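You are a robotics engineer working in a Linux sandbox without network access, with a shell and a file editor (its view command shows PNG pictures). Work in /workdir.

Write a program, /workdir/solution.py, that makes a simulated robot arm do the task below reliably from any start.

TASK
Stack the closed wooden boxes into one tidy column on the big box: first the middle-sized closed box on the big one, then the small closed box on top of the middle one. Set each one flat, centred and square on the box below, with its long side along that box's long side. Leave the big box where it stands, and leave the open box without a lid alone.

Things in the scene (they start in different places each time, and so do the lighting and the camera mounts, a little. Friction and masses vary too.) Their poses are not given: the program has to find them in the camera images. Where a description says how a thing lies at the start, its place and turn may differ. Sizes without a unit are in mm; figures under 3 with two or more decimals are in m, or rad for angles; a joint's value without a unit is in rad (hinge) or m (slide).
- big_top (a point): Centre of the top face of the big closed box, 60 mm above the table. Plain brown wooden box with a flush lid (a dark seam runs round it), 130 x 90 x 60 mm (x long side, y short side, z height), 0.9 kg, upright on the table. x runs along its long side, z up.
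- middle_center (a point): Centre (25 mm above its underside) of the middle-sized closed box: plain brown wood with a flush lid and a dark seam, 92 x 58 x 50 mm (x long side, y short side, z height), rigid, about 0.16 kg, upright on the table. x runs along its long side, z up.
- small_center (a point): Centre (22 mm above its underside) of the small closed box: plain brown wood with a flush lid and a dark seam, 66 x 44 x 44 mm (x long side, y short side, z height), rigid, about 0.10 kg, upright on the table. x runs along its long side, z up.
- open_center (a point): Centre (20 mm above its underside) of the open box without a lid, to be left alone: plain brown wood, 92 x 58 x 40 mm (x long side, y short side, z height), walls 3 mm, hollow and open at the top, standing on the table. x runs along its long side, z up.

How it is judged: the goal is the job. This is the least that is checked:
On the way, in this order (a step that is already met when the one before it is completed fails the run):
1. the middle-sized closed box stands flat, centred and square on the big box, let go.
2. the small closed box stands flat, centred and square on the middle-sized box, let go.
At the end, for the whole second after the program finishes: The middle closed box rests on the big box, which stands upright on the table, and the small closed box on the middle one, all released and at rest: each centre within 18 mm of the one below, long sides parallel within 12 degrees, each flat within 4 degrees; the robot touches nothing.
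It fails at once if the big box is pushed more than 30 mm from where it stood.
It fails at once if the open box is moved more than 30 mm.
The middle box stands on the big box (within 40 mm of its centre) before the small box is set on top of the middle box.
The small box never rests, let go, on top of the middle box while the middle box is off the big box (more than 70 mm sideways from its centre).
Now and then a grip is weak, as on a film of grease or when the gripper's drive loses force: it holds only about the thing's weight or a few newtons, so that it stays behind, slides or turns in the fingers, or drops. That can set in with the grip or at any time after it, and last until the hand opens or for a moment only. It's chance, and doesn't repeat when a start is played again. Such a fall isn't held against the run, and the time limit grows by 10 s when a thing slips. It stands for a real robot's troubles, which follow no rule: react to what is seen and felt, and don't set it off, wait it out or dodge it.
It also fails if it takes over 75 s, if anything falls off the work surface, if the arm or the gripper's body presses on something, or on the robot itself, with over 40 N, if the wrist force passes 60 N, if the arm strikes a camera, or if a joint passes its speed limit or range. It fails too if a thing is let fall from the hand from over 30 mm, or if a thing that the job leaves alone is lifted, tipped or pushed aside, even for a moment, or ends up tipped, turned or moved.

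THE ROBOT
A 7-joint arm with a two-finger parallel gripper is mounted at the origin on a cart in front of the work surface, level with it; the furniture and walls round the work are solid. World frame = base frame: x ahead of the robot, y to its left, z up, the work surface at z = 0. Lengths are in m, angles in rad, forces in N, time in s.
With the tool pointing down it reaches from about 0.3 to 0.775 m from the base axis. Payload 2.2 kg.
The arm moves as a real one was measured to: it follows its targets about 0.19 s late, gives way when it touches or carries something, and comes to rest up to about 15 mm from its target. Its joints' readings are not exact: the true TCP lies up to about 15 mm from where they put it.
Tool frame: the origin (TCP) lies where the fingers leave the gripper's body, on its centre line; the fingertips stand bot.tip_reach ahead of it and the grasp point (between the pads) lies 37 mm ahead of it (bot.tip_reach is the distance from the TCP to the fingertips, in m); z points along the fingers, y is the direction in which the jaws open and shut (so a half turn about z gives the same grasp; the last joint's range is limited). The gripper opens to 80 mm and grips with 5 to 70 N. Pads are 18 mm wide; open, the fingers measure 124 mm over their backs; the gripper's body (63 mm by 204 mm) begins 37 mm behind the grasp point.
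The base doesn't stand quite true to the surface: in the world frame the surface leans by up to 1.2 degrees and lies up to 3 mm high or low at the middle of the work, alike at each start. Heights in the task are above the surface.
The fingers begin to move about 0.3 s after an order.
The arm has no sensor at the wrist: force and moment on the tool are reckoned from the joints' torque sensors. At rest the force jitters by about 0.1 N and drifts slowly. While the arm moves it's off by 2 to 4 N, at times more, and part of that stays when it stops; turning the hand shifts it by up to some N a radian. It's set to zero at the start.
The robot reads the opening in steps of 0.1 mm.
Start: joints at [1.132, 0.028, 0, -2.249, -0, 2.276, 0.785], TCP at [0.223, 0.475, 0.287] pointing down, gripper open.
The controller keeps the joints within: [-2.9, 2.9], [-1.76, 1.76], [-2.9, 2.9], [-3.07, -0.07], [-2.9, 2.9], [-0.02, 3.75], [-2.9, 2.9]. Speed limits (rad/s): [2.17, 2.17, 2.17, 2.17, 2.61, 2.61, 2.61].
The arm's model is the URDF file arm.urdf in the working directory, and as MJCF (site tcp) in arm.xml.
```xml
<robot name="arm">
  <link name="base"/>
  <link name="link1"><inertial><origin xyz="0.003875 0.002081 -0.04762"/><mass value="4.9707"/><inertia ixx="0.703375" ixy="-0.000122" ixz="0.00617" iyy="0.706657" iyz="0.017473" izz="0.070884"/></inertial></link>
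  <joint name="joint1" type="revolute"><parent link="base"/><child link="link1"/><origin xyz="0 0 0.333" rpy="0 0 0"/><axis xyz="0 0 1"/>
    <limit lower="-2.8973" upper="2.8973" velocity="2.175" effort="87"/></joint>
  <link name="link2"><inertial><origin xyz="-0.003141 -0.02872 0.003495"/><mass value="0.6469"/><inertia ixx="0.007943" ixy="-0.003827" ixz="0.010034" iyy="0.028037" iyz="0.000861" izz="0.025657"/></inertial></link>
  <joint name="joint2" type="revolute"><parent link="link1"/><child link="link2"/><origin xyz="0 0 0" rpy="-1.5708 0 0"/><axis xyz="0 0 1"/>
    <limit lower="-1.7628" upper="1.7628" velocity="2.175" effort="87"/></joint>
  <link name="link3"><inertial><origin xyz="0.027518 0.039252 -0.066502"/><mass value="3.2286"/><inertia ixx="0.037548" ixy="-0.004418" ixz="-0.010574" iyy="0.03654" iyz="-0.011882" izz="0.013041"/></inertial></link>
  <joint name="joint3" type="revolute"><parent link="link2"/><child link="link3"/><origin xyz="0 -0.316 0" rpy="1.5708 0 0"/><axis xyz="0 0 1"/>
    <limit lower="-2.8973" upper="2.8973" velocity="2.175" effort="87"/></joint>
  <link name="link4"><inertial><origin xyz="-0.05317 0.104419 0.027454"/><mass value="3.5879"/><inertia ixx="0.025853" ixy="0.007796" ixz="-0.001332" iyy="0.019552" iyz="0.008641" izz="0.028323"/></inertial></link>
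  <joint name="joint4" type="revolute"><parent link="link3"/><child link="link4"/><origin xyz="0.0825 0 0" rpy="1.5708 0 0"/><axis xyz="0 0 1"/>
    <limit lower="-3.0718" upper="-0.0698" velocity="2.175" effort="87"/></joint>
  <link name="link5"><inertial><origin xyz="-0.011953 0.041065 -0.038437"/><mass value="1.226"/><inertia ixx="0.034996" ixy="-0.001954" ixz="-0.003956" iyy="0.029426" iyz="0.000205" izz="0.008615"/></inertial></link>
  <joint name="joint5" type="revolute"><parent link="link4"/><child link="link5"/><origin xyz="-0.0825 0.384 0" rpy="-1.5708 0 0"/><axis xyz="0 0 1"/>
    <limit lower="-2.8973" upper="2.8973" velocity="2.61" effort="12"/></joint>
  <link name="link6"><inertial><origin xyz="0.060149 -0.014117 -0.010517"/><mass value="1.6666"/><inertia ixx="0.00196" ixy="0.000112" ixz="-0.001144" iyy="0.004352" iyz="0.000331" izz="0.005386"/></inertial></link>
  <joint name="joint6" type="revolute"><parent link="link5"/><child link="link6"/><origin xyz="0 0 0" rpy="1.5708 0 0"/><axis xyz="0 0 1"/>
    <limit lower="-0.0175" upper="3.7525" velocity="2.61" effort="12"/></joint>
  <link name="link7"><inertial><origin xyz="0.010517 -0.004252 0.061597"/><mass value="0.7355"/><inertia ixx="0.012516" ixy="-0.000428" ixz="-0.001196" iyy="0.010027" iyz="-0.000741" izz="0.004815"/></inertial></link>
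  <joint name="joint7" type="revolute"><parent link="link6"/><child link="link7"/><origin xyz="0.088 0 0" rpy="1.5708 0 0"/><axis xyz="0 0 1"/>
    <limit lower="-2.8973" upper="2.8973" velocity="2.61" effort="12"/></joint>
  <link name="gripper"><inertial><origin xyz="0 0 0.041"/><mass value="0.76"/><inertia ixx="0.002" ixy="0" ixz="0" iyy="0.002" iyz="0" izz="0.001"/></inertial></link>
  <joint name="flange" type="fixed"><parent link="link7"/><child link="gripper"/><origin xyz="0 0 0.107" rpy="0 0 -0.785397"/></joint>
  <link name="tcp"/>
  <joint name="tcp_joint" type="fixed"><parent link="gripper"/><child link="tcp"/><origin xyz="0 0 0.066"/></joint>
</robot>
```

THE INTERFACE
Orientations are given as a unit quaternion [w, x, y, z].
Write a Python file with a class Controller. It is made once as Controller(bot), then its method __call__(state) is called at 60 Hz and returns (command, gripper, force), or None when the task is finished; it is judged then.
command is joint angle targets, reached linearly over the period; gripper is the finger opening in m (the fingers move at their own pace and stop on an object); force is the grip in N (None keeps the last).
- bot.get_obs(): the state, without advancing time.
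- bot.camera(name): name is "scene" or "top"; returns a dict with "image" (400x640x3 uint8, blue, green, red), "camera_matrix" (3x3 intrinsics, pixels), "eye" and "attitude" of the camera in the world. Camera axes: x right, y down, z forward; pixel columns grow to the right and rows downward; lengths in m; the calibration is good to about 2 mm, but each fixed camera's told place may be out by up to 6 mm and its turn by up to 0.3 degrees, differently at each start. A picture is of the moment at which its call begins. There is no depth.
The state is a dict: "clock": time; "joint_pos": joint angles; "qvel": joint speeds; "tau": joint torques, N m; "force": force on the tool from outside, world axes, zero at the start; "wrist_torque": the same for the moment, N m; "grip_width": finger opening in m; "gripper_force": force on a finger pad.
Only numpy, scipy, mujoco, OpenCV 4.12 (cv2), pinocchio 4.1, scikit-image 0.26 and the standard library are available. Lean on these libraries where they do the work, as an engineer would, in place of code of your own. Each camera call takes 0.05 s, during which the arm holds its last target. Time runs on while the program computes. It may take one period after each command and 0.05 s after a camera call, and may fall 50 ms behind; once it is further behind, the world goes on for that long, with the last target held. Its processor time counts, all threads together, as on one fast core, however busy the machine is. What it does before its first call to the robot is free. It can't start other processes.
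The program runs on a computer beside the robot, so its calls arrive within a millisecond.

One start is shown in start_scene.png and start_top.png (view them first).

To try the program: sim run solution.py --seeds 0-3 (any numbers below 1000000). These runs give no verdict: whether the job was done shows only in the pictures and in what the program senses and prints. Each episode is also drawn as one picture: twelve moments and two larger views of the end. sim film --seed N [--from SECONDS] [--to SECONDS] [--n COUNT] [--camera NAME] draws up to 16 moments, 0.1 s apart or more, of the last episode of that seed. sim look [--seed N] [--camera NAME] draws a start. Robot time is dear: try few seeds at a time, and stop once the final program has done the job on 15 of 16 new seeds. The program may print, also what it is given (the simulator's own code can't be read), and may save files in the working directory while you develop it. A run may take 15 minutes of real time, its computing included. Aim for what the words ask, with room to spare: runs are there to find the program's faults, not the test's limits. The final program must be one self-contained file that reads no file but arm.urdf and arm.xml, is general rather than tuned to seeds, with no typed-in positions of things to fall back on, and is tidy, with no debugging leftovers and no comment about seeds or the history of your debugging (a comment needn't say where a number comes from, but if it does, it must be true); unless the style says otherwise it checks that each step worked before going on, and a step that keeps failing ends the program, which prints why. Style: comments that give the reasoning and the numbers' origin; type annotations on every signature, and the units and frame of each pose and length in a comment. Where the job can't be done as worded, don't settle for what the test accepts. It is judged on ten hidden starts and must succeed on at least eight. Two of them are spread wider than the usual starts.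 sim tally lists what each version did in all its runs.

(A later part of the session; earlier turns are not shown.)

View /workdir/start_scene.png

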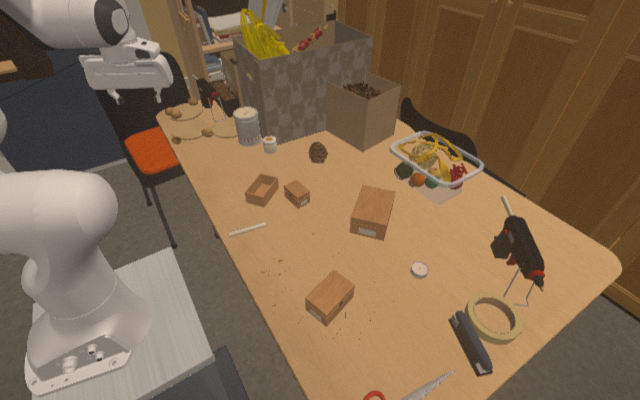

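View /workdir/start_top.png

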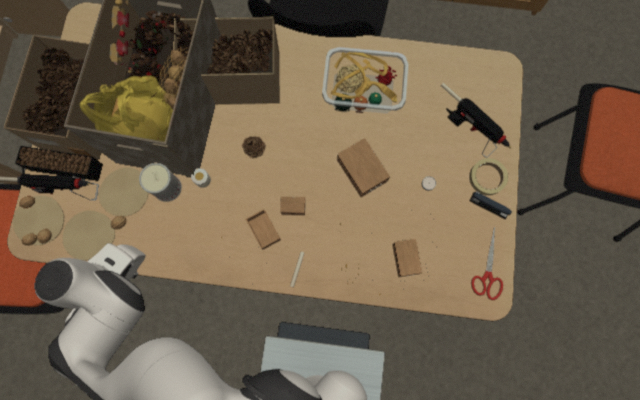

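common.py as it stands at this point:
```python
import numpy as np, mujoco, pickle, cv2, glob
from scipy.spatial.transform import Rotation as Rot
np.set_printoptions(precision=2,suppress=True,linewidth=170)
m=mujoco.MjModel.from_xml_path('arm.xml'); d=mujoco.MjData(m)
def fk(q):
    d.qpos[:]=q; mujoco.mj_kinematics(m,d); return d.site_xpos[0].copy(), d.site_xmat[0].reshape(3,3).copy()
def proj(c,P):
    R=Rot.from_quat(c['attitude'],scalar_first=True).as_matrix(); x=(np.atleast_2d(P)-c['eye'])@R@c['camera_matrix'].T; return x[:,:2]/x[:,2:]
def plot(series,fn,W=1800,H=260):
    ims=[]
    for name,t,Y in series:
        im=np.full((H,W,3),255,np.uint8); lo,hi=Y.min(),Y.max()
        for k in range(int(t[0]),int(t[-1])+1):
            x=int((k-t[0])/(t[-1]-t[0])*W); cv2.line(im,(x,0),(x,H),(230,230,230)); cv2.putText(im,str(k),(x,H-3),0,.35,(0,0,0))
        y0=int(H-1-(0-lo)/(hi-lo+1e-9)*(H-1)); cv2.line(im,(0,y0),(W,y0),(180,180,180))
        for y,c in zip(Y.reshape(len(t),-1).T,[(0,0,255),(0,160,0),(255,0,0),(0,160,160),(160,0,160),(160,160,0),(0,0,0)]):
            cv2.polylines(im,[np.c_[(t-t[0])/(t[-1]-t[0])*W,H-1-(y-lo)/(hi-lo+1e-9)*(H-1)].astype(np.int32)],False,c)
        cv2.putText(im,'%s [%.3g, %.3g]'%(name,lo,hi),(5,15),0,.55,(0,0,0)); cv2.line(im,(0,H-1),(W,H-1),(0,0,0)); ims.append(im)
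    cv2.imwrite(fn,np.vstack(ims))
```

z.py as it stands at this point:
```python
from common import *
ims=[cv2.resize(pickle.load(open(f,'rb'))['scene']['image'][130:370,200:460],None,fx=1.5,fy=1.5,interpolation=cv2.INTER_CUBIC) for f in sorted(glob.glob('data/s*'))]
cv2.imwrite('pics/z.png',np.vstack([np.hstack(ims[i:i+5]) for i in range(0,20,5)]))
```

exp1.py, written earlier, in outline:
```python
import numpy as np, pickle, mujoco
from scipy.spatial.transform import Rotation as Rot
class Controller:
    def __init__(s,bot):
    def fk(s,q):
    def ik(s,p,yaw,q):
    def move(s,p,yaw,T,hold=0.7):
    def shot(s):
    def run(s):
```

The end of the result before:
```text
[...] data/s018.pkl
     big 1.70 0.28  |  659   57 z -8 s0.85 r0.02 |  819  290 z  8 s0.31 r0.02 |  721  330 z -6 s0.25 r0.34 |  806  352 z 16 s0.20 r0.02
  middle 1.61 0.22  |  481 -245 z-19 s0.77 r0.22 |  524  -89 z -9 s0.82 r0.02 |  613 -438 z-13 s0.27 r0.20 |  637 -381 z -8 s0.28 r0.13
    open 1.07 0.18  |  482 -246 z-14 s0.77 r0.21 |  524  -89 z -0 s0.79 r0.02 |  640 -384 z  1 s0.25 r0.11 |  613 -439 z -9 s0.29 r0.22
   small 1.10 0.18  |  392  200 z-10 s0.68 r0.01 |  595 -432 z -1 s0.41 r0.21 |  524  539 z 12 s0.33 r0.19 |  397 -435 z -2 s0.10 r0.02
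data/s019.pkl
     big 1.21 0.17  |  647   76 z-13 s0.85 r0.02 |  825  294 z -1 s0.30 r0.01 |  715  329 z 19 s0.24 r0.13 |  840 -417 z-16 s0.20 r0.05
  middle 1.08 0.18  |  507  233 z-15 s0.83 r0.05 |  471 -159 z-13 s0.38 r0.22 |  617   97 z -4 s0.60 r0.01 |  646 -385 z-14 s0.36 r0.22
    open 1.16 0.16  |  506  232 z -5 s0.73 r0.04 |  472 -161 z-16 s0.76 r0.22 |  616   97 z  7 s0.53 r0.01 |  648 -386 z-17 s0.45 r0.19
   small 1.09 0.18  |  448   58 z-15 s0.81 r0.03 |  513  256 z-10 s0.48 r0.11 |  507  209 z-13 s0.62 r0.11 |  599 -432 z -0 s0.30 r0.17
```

```bash
cd /workdir; cat > z.py <<'E'
from common import *
log,shots=pickle.load(open('data/exp1_250244.pkl','rb'))
out=[]
for i in (6,7,8,9,10,15):
    st,cs=shots[i]; p,R=fk(st['joint_pos']); n='scene'
    c=np.round(proj(cs[n],p+R[:,2]*.03)[0]); k=11
    M=np.array([[k,0,450-k*c[0]],[0,k,250-k*c[1]]],float); out.append(cv2.warpAffine(cs[n]['image'],M,(900,500),flags=cv2.INTER_LANCZOS4))
cv2.imwrite('pics/z.png',np.vstack([np.hstack(out[i:i+2]) for i in (0,2,4)]))
E
python3 z.py
```

View /workdir/pics/z.png

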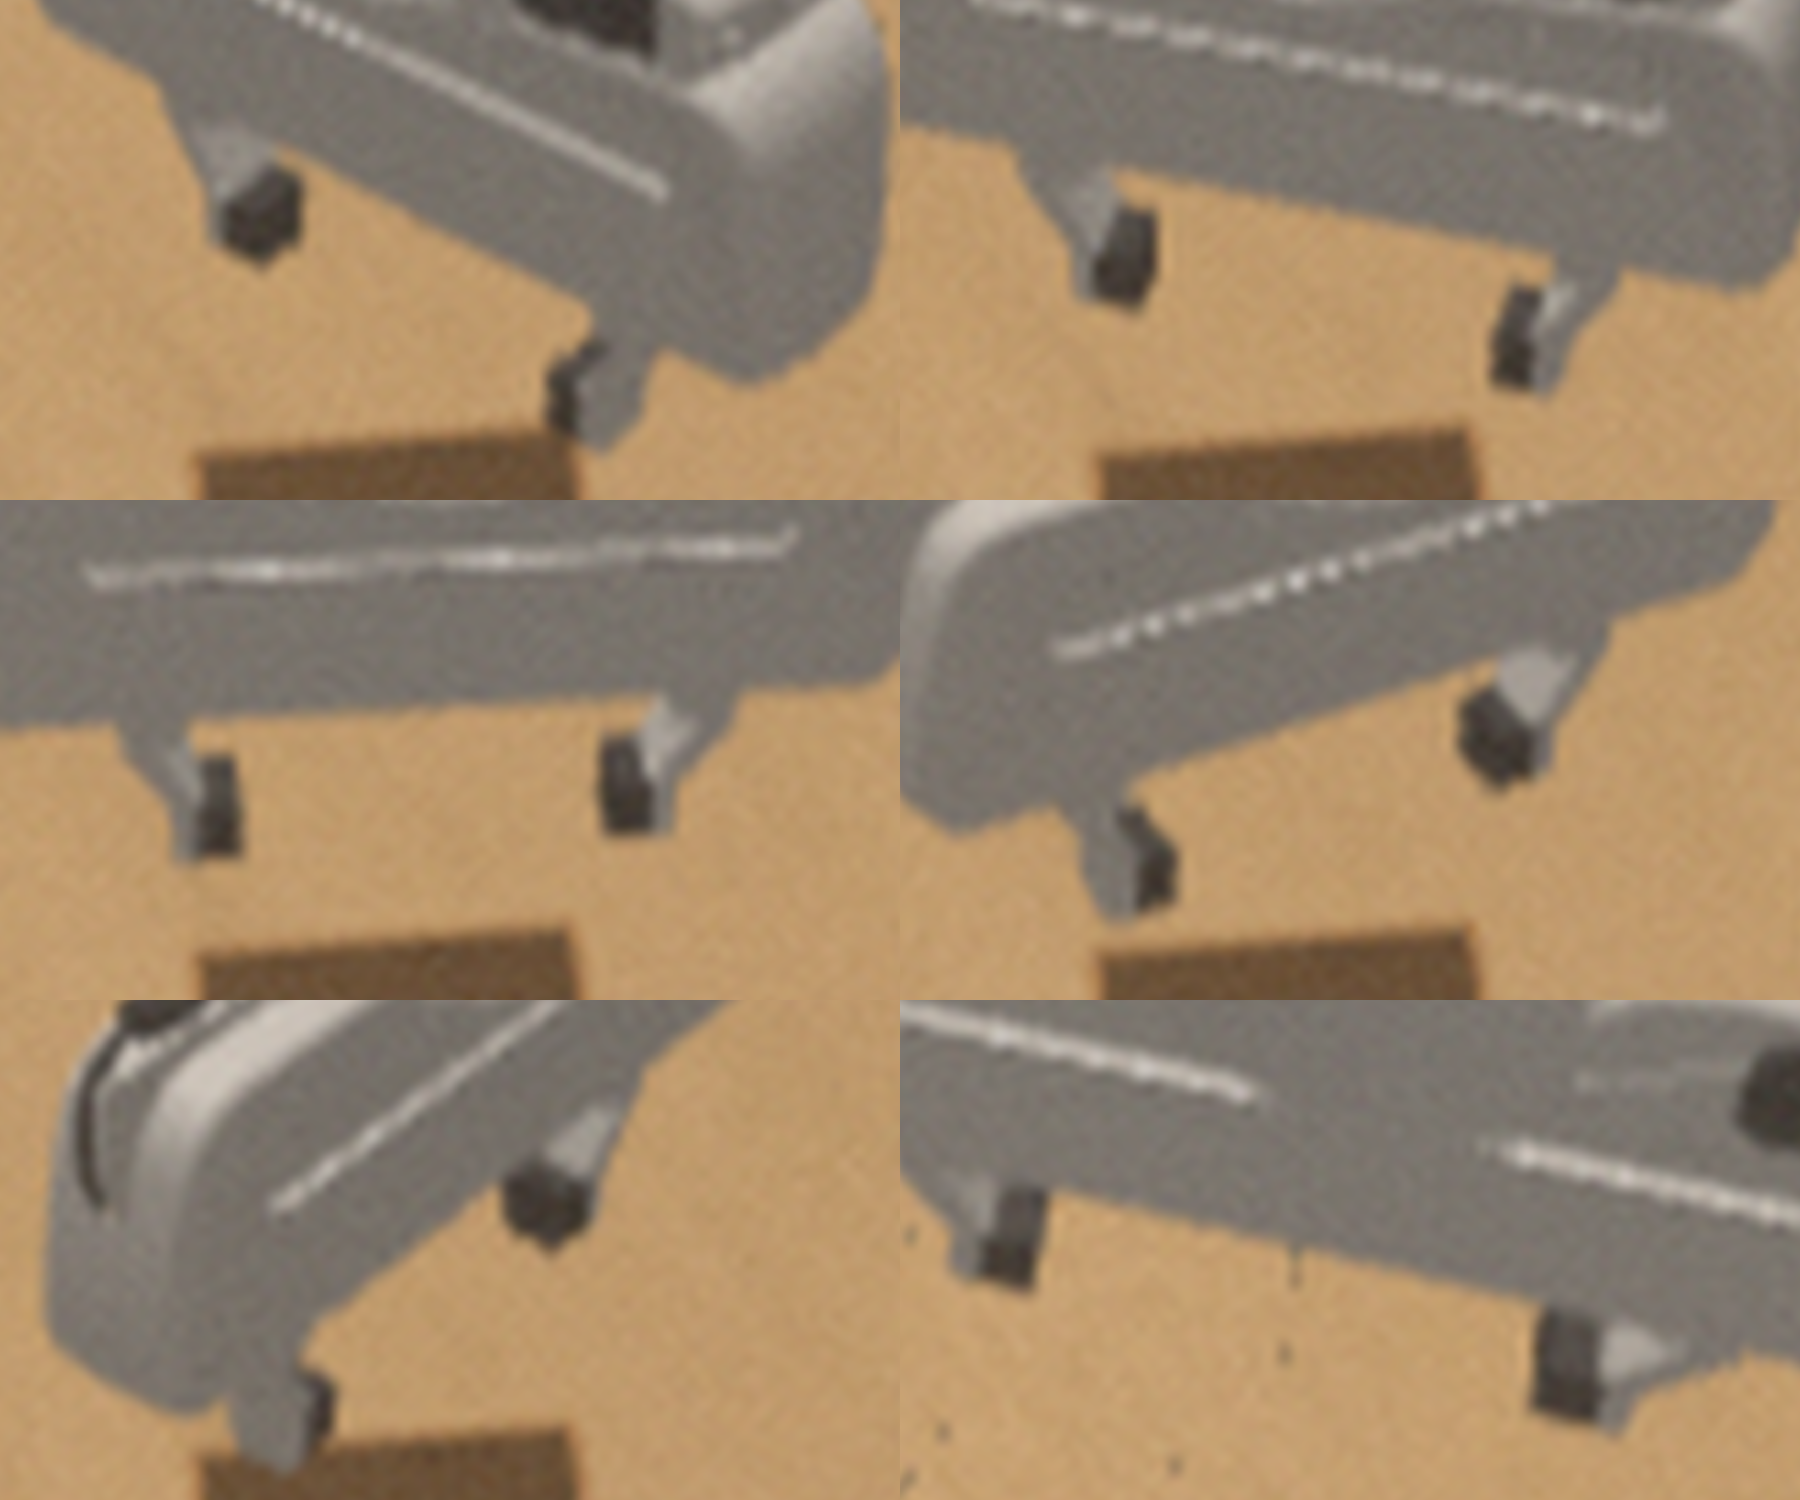

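```bash
cd /workdir; cat > ident.py <<'E'
from common import *
from scipy.signal import savgol_filter
log,shots=pickle.load(open('data/exp1_250244.pkl','rb'))
t=np.array([l[0]['clock'] for l in log]); Q=np.array([l[0]['joint_pos'] for l in log]); C=np.array([l[1] for l in log]); V=np.array([l[0]['qvel'] for l in log]); T=np.array([l[0]['tau'] for l in log])
A=savgol_filter(V,9,2,deriv=1,delta=1/60,axis=0)
ID=[];Js=[]
for q,v,a in zip(Q,V,A):
    d.qpos[:]=q;d.qvel[:]=v;d.qacc[:]=a;mujoco.mj_inverse(m,d); x=d.qfrc_inverse.copy(); d.qvel[:]=0;d.qacc[:]=0;mujoco.mj_inverse(m,d); ID.append(x-d.qfrc_inverse)
    J=np.zeros((6,7)); mujoco.mj_jac(m,d,J[:3],J[3:],d.xpos[8],8); Js.append(J)
ID=np.array(ID);Js=np.array(Js)
# impedance-type guess: joint PD plus Cartesian PD at the flange
Kq=np.diag([40,30,50,25,35,25,10.]);Dq=np.diag([4,6,5,5,3,2,1.])
for kx,kr in((400,15),(750,15)):
 Kx=np.diag([kx]*3+[kr]*3);Dx=np.diag([37]*3+[2]*3)
 for dl in (0,.017,.033,.05,.067,.083,.1):
    Cd=np.array([np.interp(t-dl-1/60,t,C[:,j]) for j in range(7)]).T
    U=np.array([(Kq+J.T@Kx@J)@(c-q)-(Dq+J.T@Dx@J)@v for J,c,q,v in zip(Js,Cd,Q,V)])-ID
    r=[];f=[]
    for j in (0,1,3,5,6):
        k=abs(V[:,j])>.03; X=np.c_[np.sign(V[k,j]),V[k,j]]; c=np.linalg.lstsq(X,U[k,j])[0]; f.append(c); r.append((U[k,j]-X@c).std())
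    print(kx,dl,np.array(r),np.array(f).T.ravel())
c=shots[0][1]
for n in c:
    im=cv2.resize(c[n]['image'],None,fx=2.5,fy=2.5,interpolation=cv2.INTER_CUBIC)
    for x in np.arange(.3,.91,.1):
        for y in np.arange(-.5,.61,.1):
            u=(proj(c[n],[x,y,0])[0]+.5)*2.5; cv2.drawMarker(im,tuple(u.astype(int)),(0,255,0),0,6); cv2.putText(im,'%d,%d'%(round(x*10),round(y*10)),tuple(u.astype(int)),0,.35,(255,255,0))
    c[n]['o']=im
cv2.imwrite('pics/z.png',np.vstack([c['top']['o'][:800],c['scene']['o']]))
E
python3 ident.py
```

View /workdir/pics/z.png

```text
400 0 [1.34 0.6  0.69 0.15 0.7 ] [ 1.56  1.01  0.69  0.94  0.46  8.26 -0.03  5.14  0.09  1.65]
400 0.017 [0.95 0.49 0.51 0.14 0.52] [1.37 0.94 0.62 0.93 0.4  6.51 0.14 4.2  0.09 1.33]
400 0.033 [0.62 0.42 0.36 0.12 0.36] [1.21 0.88 0.55 0.92 0.35 4.81 0.29 3.29 0.08 1.02]
400 0.05 [0.3  0.37 0.25 0.11 0.23] [1.05 0.81 0.48 0.91 0.31 2.95 0.44 2.29 0.08 0.67]
400 0.067 [0.17 0.38 0.23 0.1  0.17] [0.91 0.75 0.42 0.9  0.28 1.03 0.59 1.27 0.07 0.31]
400 0.083 [0.37 0.43 0.3  0.09 0.21] [ 0.79  0.68  0.36  0.9   0.25 -0.82  0.73  0.28  0.07 -0.04]
400 0.1 [0.62 0.53 0.41 0.09 0.31] [ 0.68  0.61  0.3   0.89  0.23 -2.82  0.87 -0.79  0.07 -0.43]
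750 0 [3.27 1.92 1.49 0.46 0.7 ] [ 2.41  1.78  1.48  1.09  0.46 22.95 -4.14 11.92 -4.67  1.65]
750 0.017 [2.67 1.67 1.2  0.42 0.52] [ 2.11  1.67  1.34  1.07  0.4  19.95 -3.49 10.47 -4.34  1.33]
750 0.033 [2.16 1.44 0.95 0.38 0.36] [ 1.86  1.56  1.23  1.05  0.35 17.04 -2.88  9.07 -4.02  1.02]
750 0.05 [1.68 1.2  0.71 0.34 0.23] [ 1.61  1.45  1.1   1.03  0.31 13.84 -2.23  7.53 -3.67  0.67]
750 0.067 [1.28 0.98 0.52 0.31 0.17] [ 1.4   1.33  0.99  1.01  0.28 10.55 -1.57  5.95 -3.31  0.31]
750 0.083 [1.01 0.79 0.42 0.28 0.21] [ 1.22  1.22  0.88  0.99  0.25  7.39 -0.94  4.43 -2.97 -0.04]
750 0.1 [0.88 0.64 0.43 0.24 0.31] [ 1.04  1.1   0.78  0.97  0.23  3.96 -0.27  2.77 -2.6  -0.43]
```

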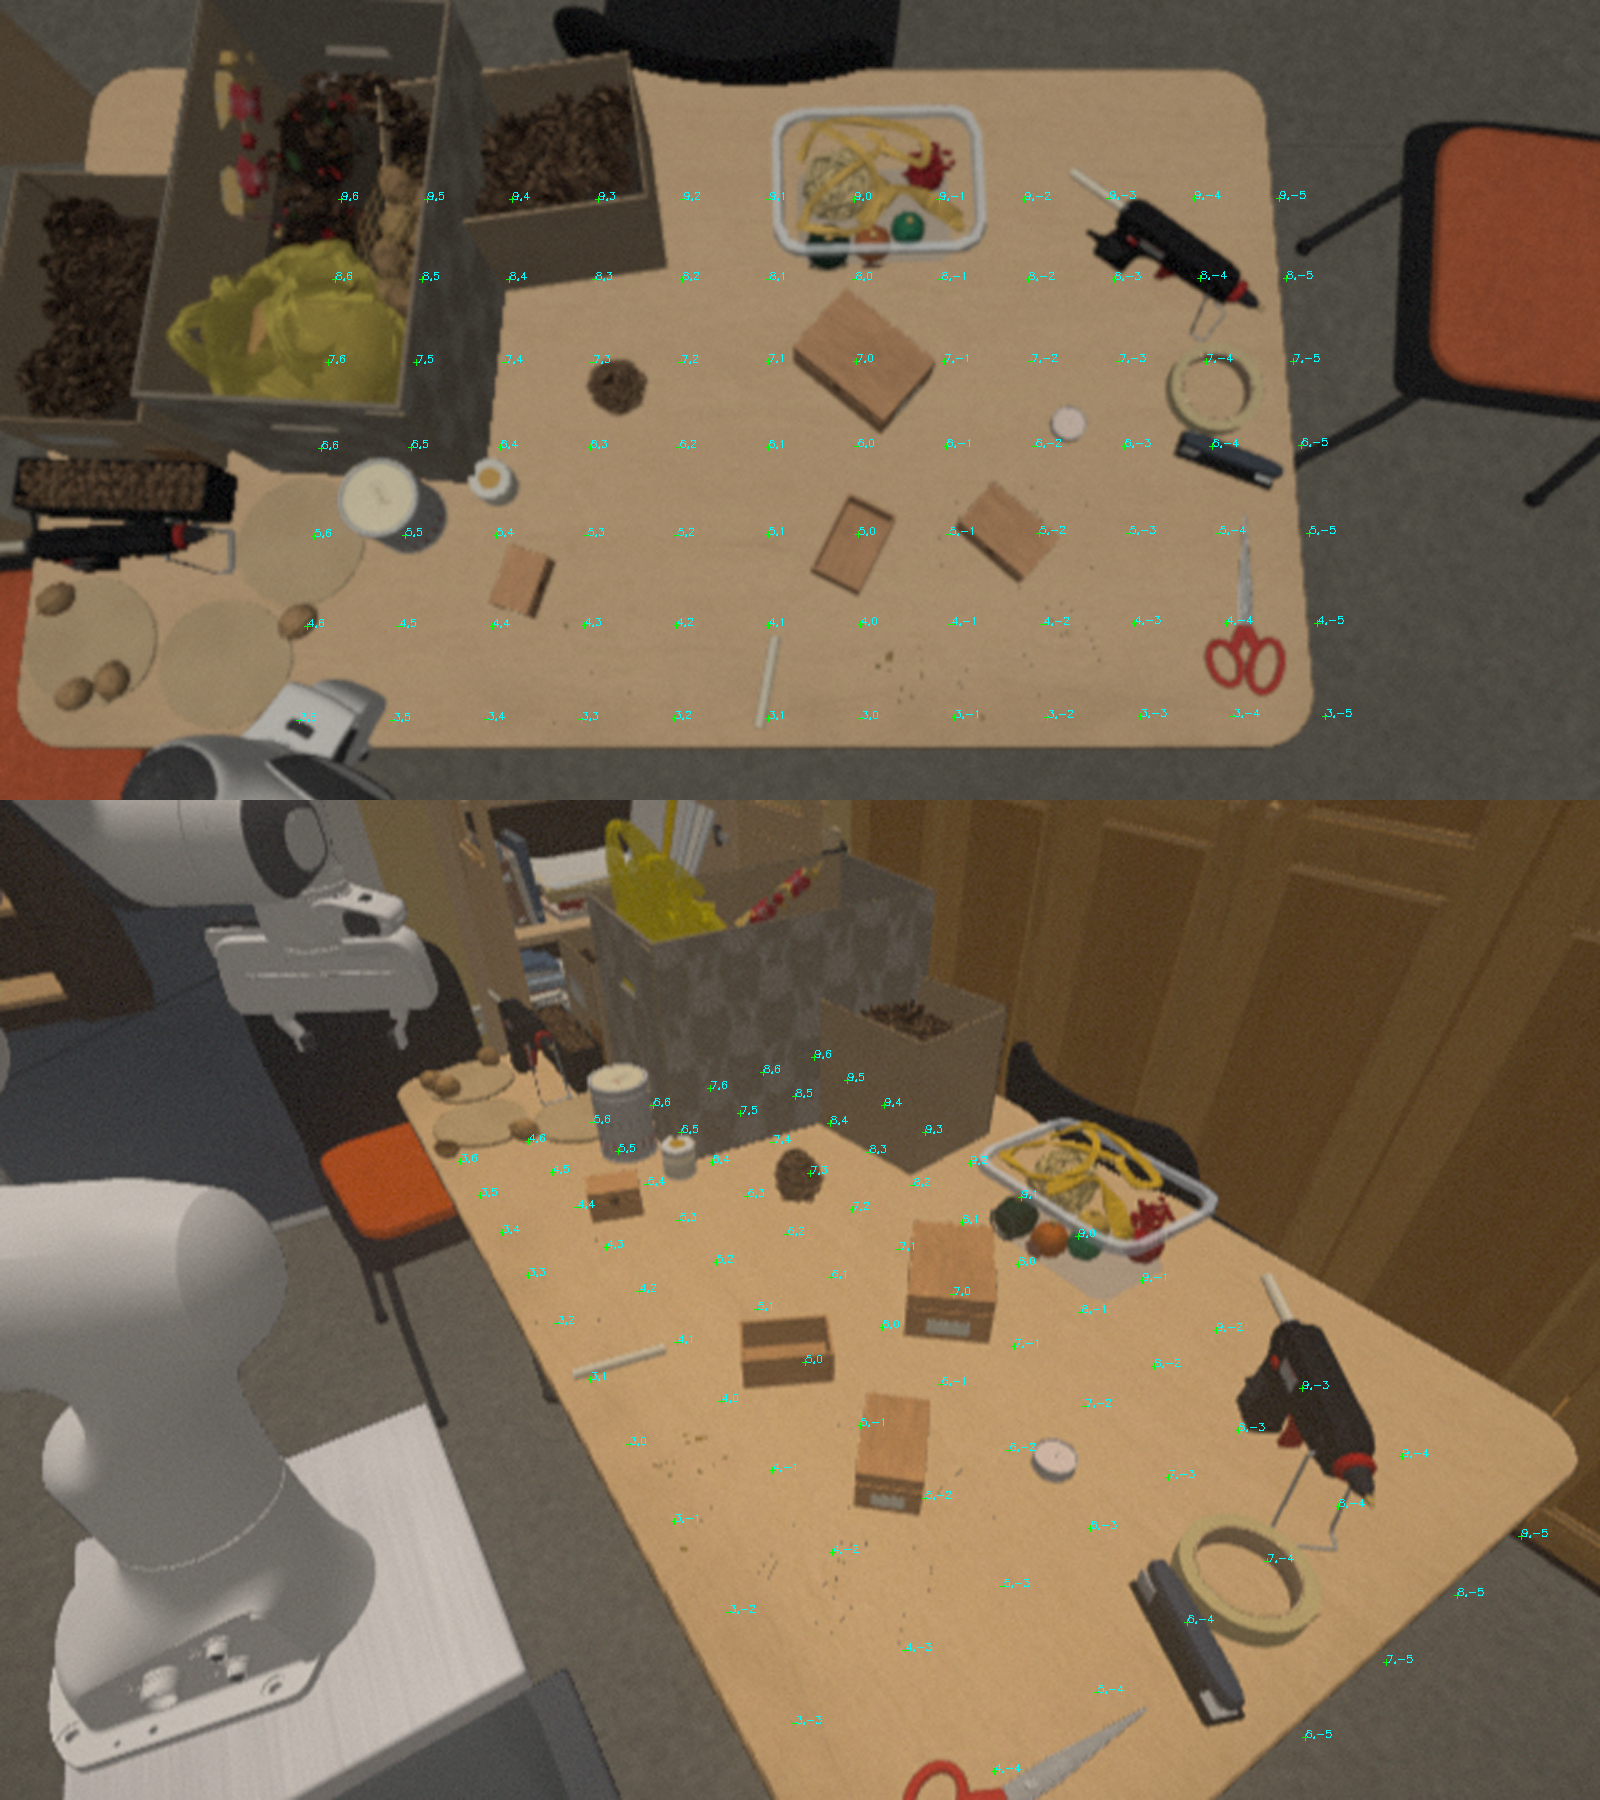

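```bash
cd /workdir; cat > plant.py <<'E'
from common import *
from collections import deque
Kq=np.diag([40,30,50,25,35,25,10.]);Dq=np.diag([4,6,5,5,3,2,1.]);Kx=np.diag([400]*3+[15]*3);Dx=np.diag([37]*3+[2]*3)
class Plant:
    def __init__(s,q,fs=1):
        s.m=mujoco.MjModel.from_xml_path('arm.xml'); s.m.opt.gravity[:]=0; s.m.opt.timestep=1/600; s.m.dof_frictionloss[:]=np.array([.85,.72,.7,.5,.7,.9,.26])*fs
        s.m.dof_solimp[:,:2]=0.9999; s.m.dof_solref[:,0]=.004
        s.d=mujoco.MjData(s.m); s.d.qpos[:]=q; mujoco.mj_forward(s.m,s.d); s.buf=deque([q.copy()]*45); s.last=q.copy(); s.load=0
    def step(s,c):
        J=np.zeros((6,7)); mujoco.mj_jac(s.m,s.d,J[:3],J[3:],s.d.xpos[8],8); K=Kq+J.T@Kx@J; D=Dq+J.T@Dx@J
        for i in range(10):
            s.buf.append(s.last+(c-s.last)*(i+1)/10); s.d.qfrc_applied[:]=K@(s.buf.popleft()-s.d.qpos)-D@s.d.qvel-J[2]*s.load; mujoco.mj_step(s.m,s.d)
        s.last=c.copy(); return s.d.qpos.copy()
if __name__=='__main__':
    log,shots=pickle.load(open('data/exp1_250244.pkl','rb'))
    t=np.array([l[0]['clock'] for l in log]); Q=np.array([l[0]['joint_pos'] for l in log]); C=np.array([l[1] for l in log])
    tt=np.arange(t[0],t[-1],1/60); Ci=np.array([np.interp(tt,t,C[:,j]) for j in range(7)]).T; Qi=np.array([np.interp(tt+1/60,t,Q[:,j]) for j in range(7)]).T
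    P=Plant(Q[0]); S=np.array([P.step(c) for c in Ci]); print('model rms mrad',(S-Qi).std(0)*1e3,'mm',np.array([fk(a)[0]-fk(b)[0] for a,b in zip(S,Qi)]).std(0)*1e3)
    import exp1
    c=exp1.Controller(None); c.q=Q[0].copy(); c.p=fk(c.q)[0]; c.yaw=1.132; plan=[]; ends=[]
    for p,y,T in [((.45,-.2,.14),.6,2),((.453,-.204,.14),-.4,1),((.453,-.204,.075),-.4,1.2),((.453,-.204,.16),-.4,.9),((.66,.05,.16),.5,1.6),((.663,.047,.16),.5,.4),((.663,.047,.135),.5,1.2),((.66,.05,.14),.5,.5)]:
        for _ in c.move(p,y,T,.7): plan.append(c.q.copy())
        ends.append(len(plan)-1)
    plan=np.array(plan); PP=[fk(q) for q in plan]
    def run(ki,kp,ff,eps,fs=1,lag=12):
        P=Plant(plan[0],fs); q=plan[0]; b=np.zeros(7); E=[]; side=np.zeros(7)
        for i,r in enumerate(plan):
            e=plan[max(i-lag,0)]-q; v=(r-plan[max(i-1,0)])*60
            b+=ki*e/60
            J=np.zeros((6,7)); d.qpos[:]=q; mujoco.mj_kinematics(m,d); mujoco.mj_comPos(m,d); mujoco.mj_jac(m,d,J[:3],J[3:],d.xpos[8],8)
            u=np.linalg.solve(Kq+J.T@Kx@J,ff*np.array([.85,.72,.7,.5,.7,.9,.26])*np.tanh((e+.15*v)/eps))
            q=P.step(r+b+kp*e+u); p,R=fk(q); p0,R0=PP[max(i-lag+1,0)]
            E.append(np.r_[(p-p0)*1e3,Rot.from_matrix(R@R0.T).as_rotvec(degrees=True)])
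        E=np.array(E); e=np.array(ends)
        return E,'pos %s ang %.2f desc %.1f max %.1f'%(np.linalg.norm(E[e,:3],axis=1).round(1),np.linalg.norm(E[e,3:],axis=1).max(),np.linalg.norm(E[e[1]:e[2],:2],axis=1).max(),np.linalg.norm(E[:,:3],axis=1).max())
    for a in [(0,0,0,1),(3,0,0,1),(3,.5,0,1),(5,.7,0,1),(0,0,.8,.002),(1,0,.7,.002),(2,0,.7,.002),(2,.3,.7,.002),(2,.3,.7,.004),(1,.5,.7,.003),(3,.3,.6,.003)]:
        for fs in (.7,1,1.4): print(a,fs,run(*a,fs)[1])
E
OMP_NUM_THREADS=1 python3 plant.py
```

```text
model rms mrad [5.67 5.74 5.6  5.29 0.01 3.19 7.58] mm [1.76 0.65 1.17]
(0, 0, 0, 1) 0.7 pos [1.7 2.6 2.4 1.8 2.  2.  3.9 1.7] ang 0.81 desc 4.6 max 17.4
(0, 0, 0, 1) 1 pos [2.7 4.1 3.9 2.6 1.6 3.3 5.4 1.8] ang 1.17 desc 5.7 max 18.5
(0, 0, 0, 1) 1.4 pos [4.2 6.7 6.4 5.1 1.8 4.4 6.5 2.7] ang 1.67 desc 7.7 max 20.2
(3, 0, 0, 1) 0.7 pos [7.4 2.  3.7 4.8 3.7 2.  1.1 0.9] ang 1.32 desc 4.8 max 28.2
(3, 0, 0, 1) 1 pos [6.9 2.5 5.2 6.2 5.1 3.8 1.3 0.8] ang 1.54 desc 5.6 max 29.6
(3, 0, 0, 1) 1.4 pos [7.2 2.6 5.5 8.2 7.1 3.3 2.  0.8] ang 1.55 desc 6.1 max 32.4
(3, 0.5, 0, 1) 0.7 pos [2.2 1.  2.1 0.4 2.3 1.5 0.8 0.9] ang 0.71 desc 2.2 max 18.9
(3, 0.5, 0, 1) 1 pos [3.5 0.8 2.6 1.3 3.9 1.3 0.8 0.4] ang 0.90 desc 2.5 max 20.4
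(3, 0.5, 0, 1) 1.4 pos [3.9 2.5 3.  3.2 5.1 1.1 0.8 2.6] ang 0.89 desc 3.2 max 22.4
(5, 0.7, 0, 1) 0.7 pos [2.2 1.2 0.5 3.9 1.1 1.6 0.4 1.6] ang 0.55 desc 2.4 max 19.9
(5, 0.7, 0, 1) 1 pos [3.1 1.5 1.1 3.8 2.6 1.4 0.7 2.3] ang 0.50 desc 3.4 max 20.6
(5, 0.7, 0, 1) 1.4 pos [3.2 1.  2.1 2.7 3.1 1.9 1.5 2.2] ang 0.63 desc 3.3 max 21.7
(0, 0, 0.8, 0.002) 0.7 pos [0.5 0.5 0.5 0.7 0.6 0.6 0.7 0.8] ang 0.14 desc 1.4 max 14.5
(0, 0, 0.8, 0.002) 1 pos [1.1 0.7 1.3 0.4 0.9 1.1 1.4 0.9] ang 0.33 desc 2.6 max 15.2
(0, 0, 0.8, 0.002) 1.4 pos [1.5 2.2 2.2 2.  0.8 2.2 3.5 1.8] ang 0.71 desc 4.3 max 16.4
(1, 0, 0.7, 0.002) 0.7 pos [3.4 0.9 0.8 1.3 3.5 0.9 0.6 1. ] ang 0.27 desc 1.5 max 17.7
(1, 0, 0.7, 0.002) 1 pos [4.8 1.1 1.4 1.4 3.7 0.7 0.4 2.6] ang 0.34 desc 2.3 max 19.7
(1, 0, 0.7, 0.002) 1.4 pos [5.2 0.5 1.7 1.9 4.4 1.7 1.8 4.3] ang 0.53 desc 3.2 max 22.3
(2, 0, 0.7, 0.002) 0.7 pos [4.  0.3 1.2 2.5 3.8 0.3 0.2 0.6] ang 0.69 desc 1.1 max 20.6
(2, 0, 0.7, 0.002) 1 pos [4.7 0.4 0.8 3.8 4.4 0.6 0.5 0.9] ang 0.67 desc 1.6 max 22.7
(2, 0, 0.7, 0.002) 1.4 pos [7.3 1.4 1.9 3.8 4.4 0.5 0.6 2.2] ang 0.72 desc 3.2 max 25.7
(2, 0.3, 0.7, 0.002) 0.7 pos [2.7 0.4 0.7 0.9 2.7 0.7 0.6 0.5] ang 0.41 desc 1.0 max 16.6
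(2, 0.3, 0.7, 0.002) 1 pos [3.8 0.4 0.8 1.4 3.1 0.8 0.4 0.7] ang 0.61 desc 1.6 max 18.3
(2, 0.3, 0.7, 0.002) 1.4 pos [4.2 1.3 1.6 3.  3.5 1.3 0.5 2.2] ang 0.57 desc 2.5 max 20.7
(2, 0.3, 0.7, 0.004) 0.7 pos [3.2 0.2 0.6 1.1 2.6 0.4 0.5 0.6] ang 0.43 desc 0.8 max 16.6
(2, 0.3, 0.7, 0.004) 1 pos [3.8 0.7 0.9 1.3 3.2 0.5 0.5 1.1] ang 0.59 desc 1.4 max 18.3
(2, 0.3, 0.7, 0.004) 1.4 pos [4.2 0.8 1.5 2.9 3.4 1.1 0.9 2.3] ang 0.55 desc 3.1 max 20.7
(1, 0.5, 0.7, 0.003) 0.7 pos [2.5 1.3 0.6 0.5 2.2 1.1 0.8 0.8] ang 0.21 desc 1.5 max 13.3
(1, 0.5, 0.7, 0.003) 1 pos [2.5 1.3 1.3 0.5 2.5 0.8 0.8 1.4] ang 0.29 desc 2.0 max 14.8
(1, 0.5, 0.7, 0.003) 1.4 pos [2.7 1.4 0.9 0.9 2.8 1.1 1.3 3.4] ang 0.45 desc 2.5 max 16.7
(3, 0.3, 0.6, 0.003) 0.7 pos [3.  0.3 1.  1.7 1.9 0.5 0.6 0.7] ang 0.47 desc 1.3 max 18.2
(3, 0.3, 0.6, 0.003) 1 pos [3.  0.3 1.1 1.5 3.4 1.2 0.3 0.5] ang 0.72 desc 1.2 max 19.8
(3, 0.3, 0.6, 0.003) 1.4 pos [2.3 0.4 1.7 3.4 3.9 1.4 0.5 1. ] ang 0.91 desc 2.2 max 22.1
```

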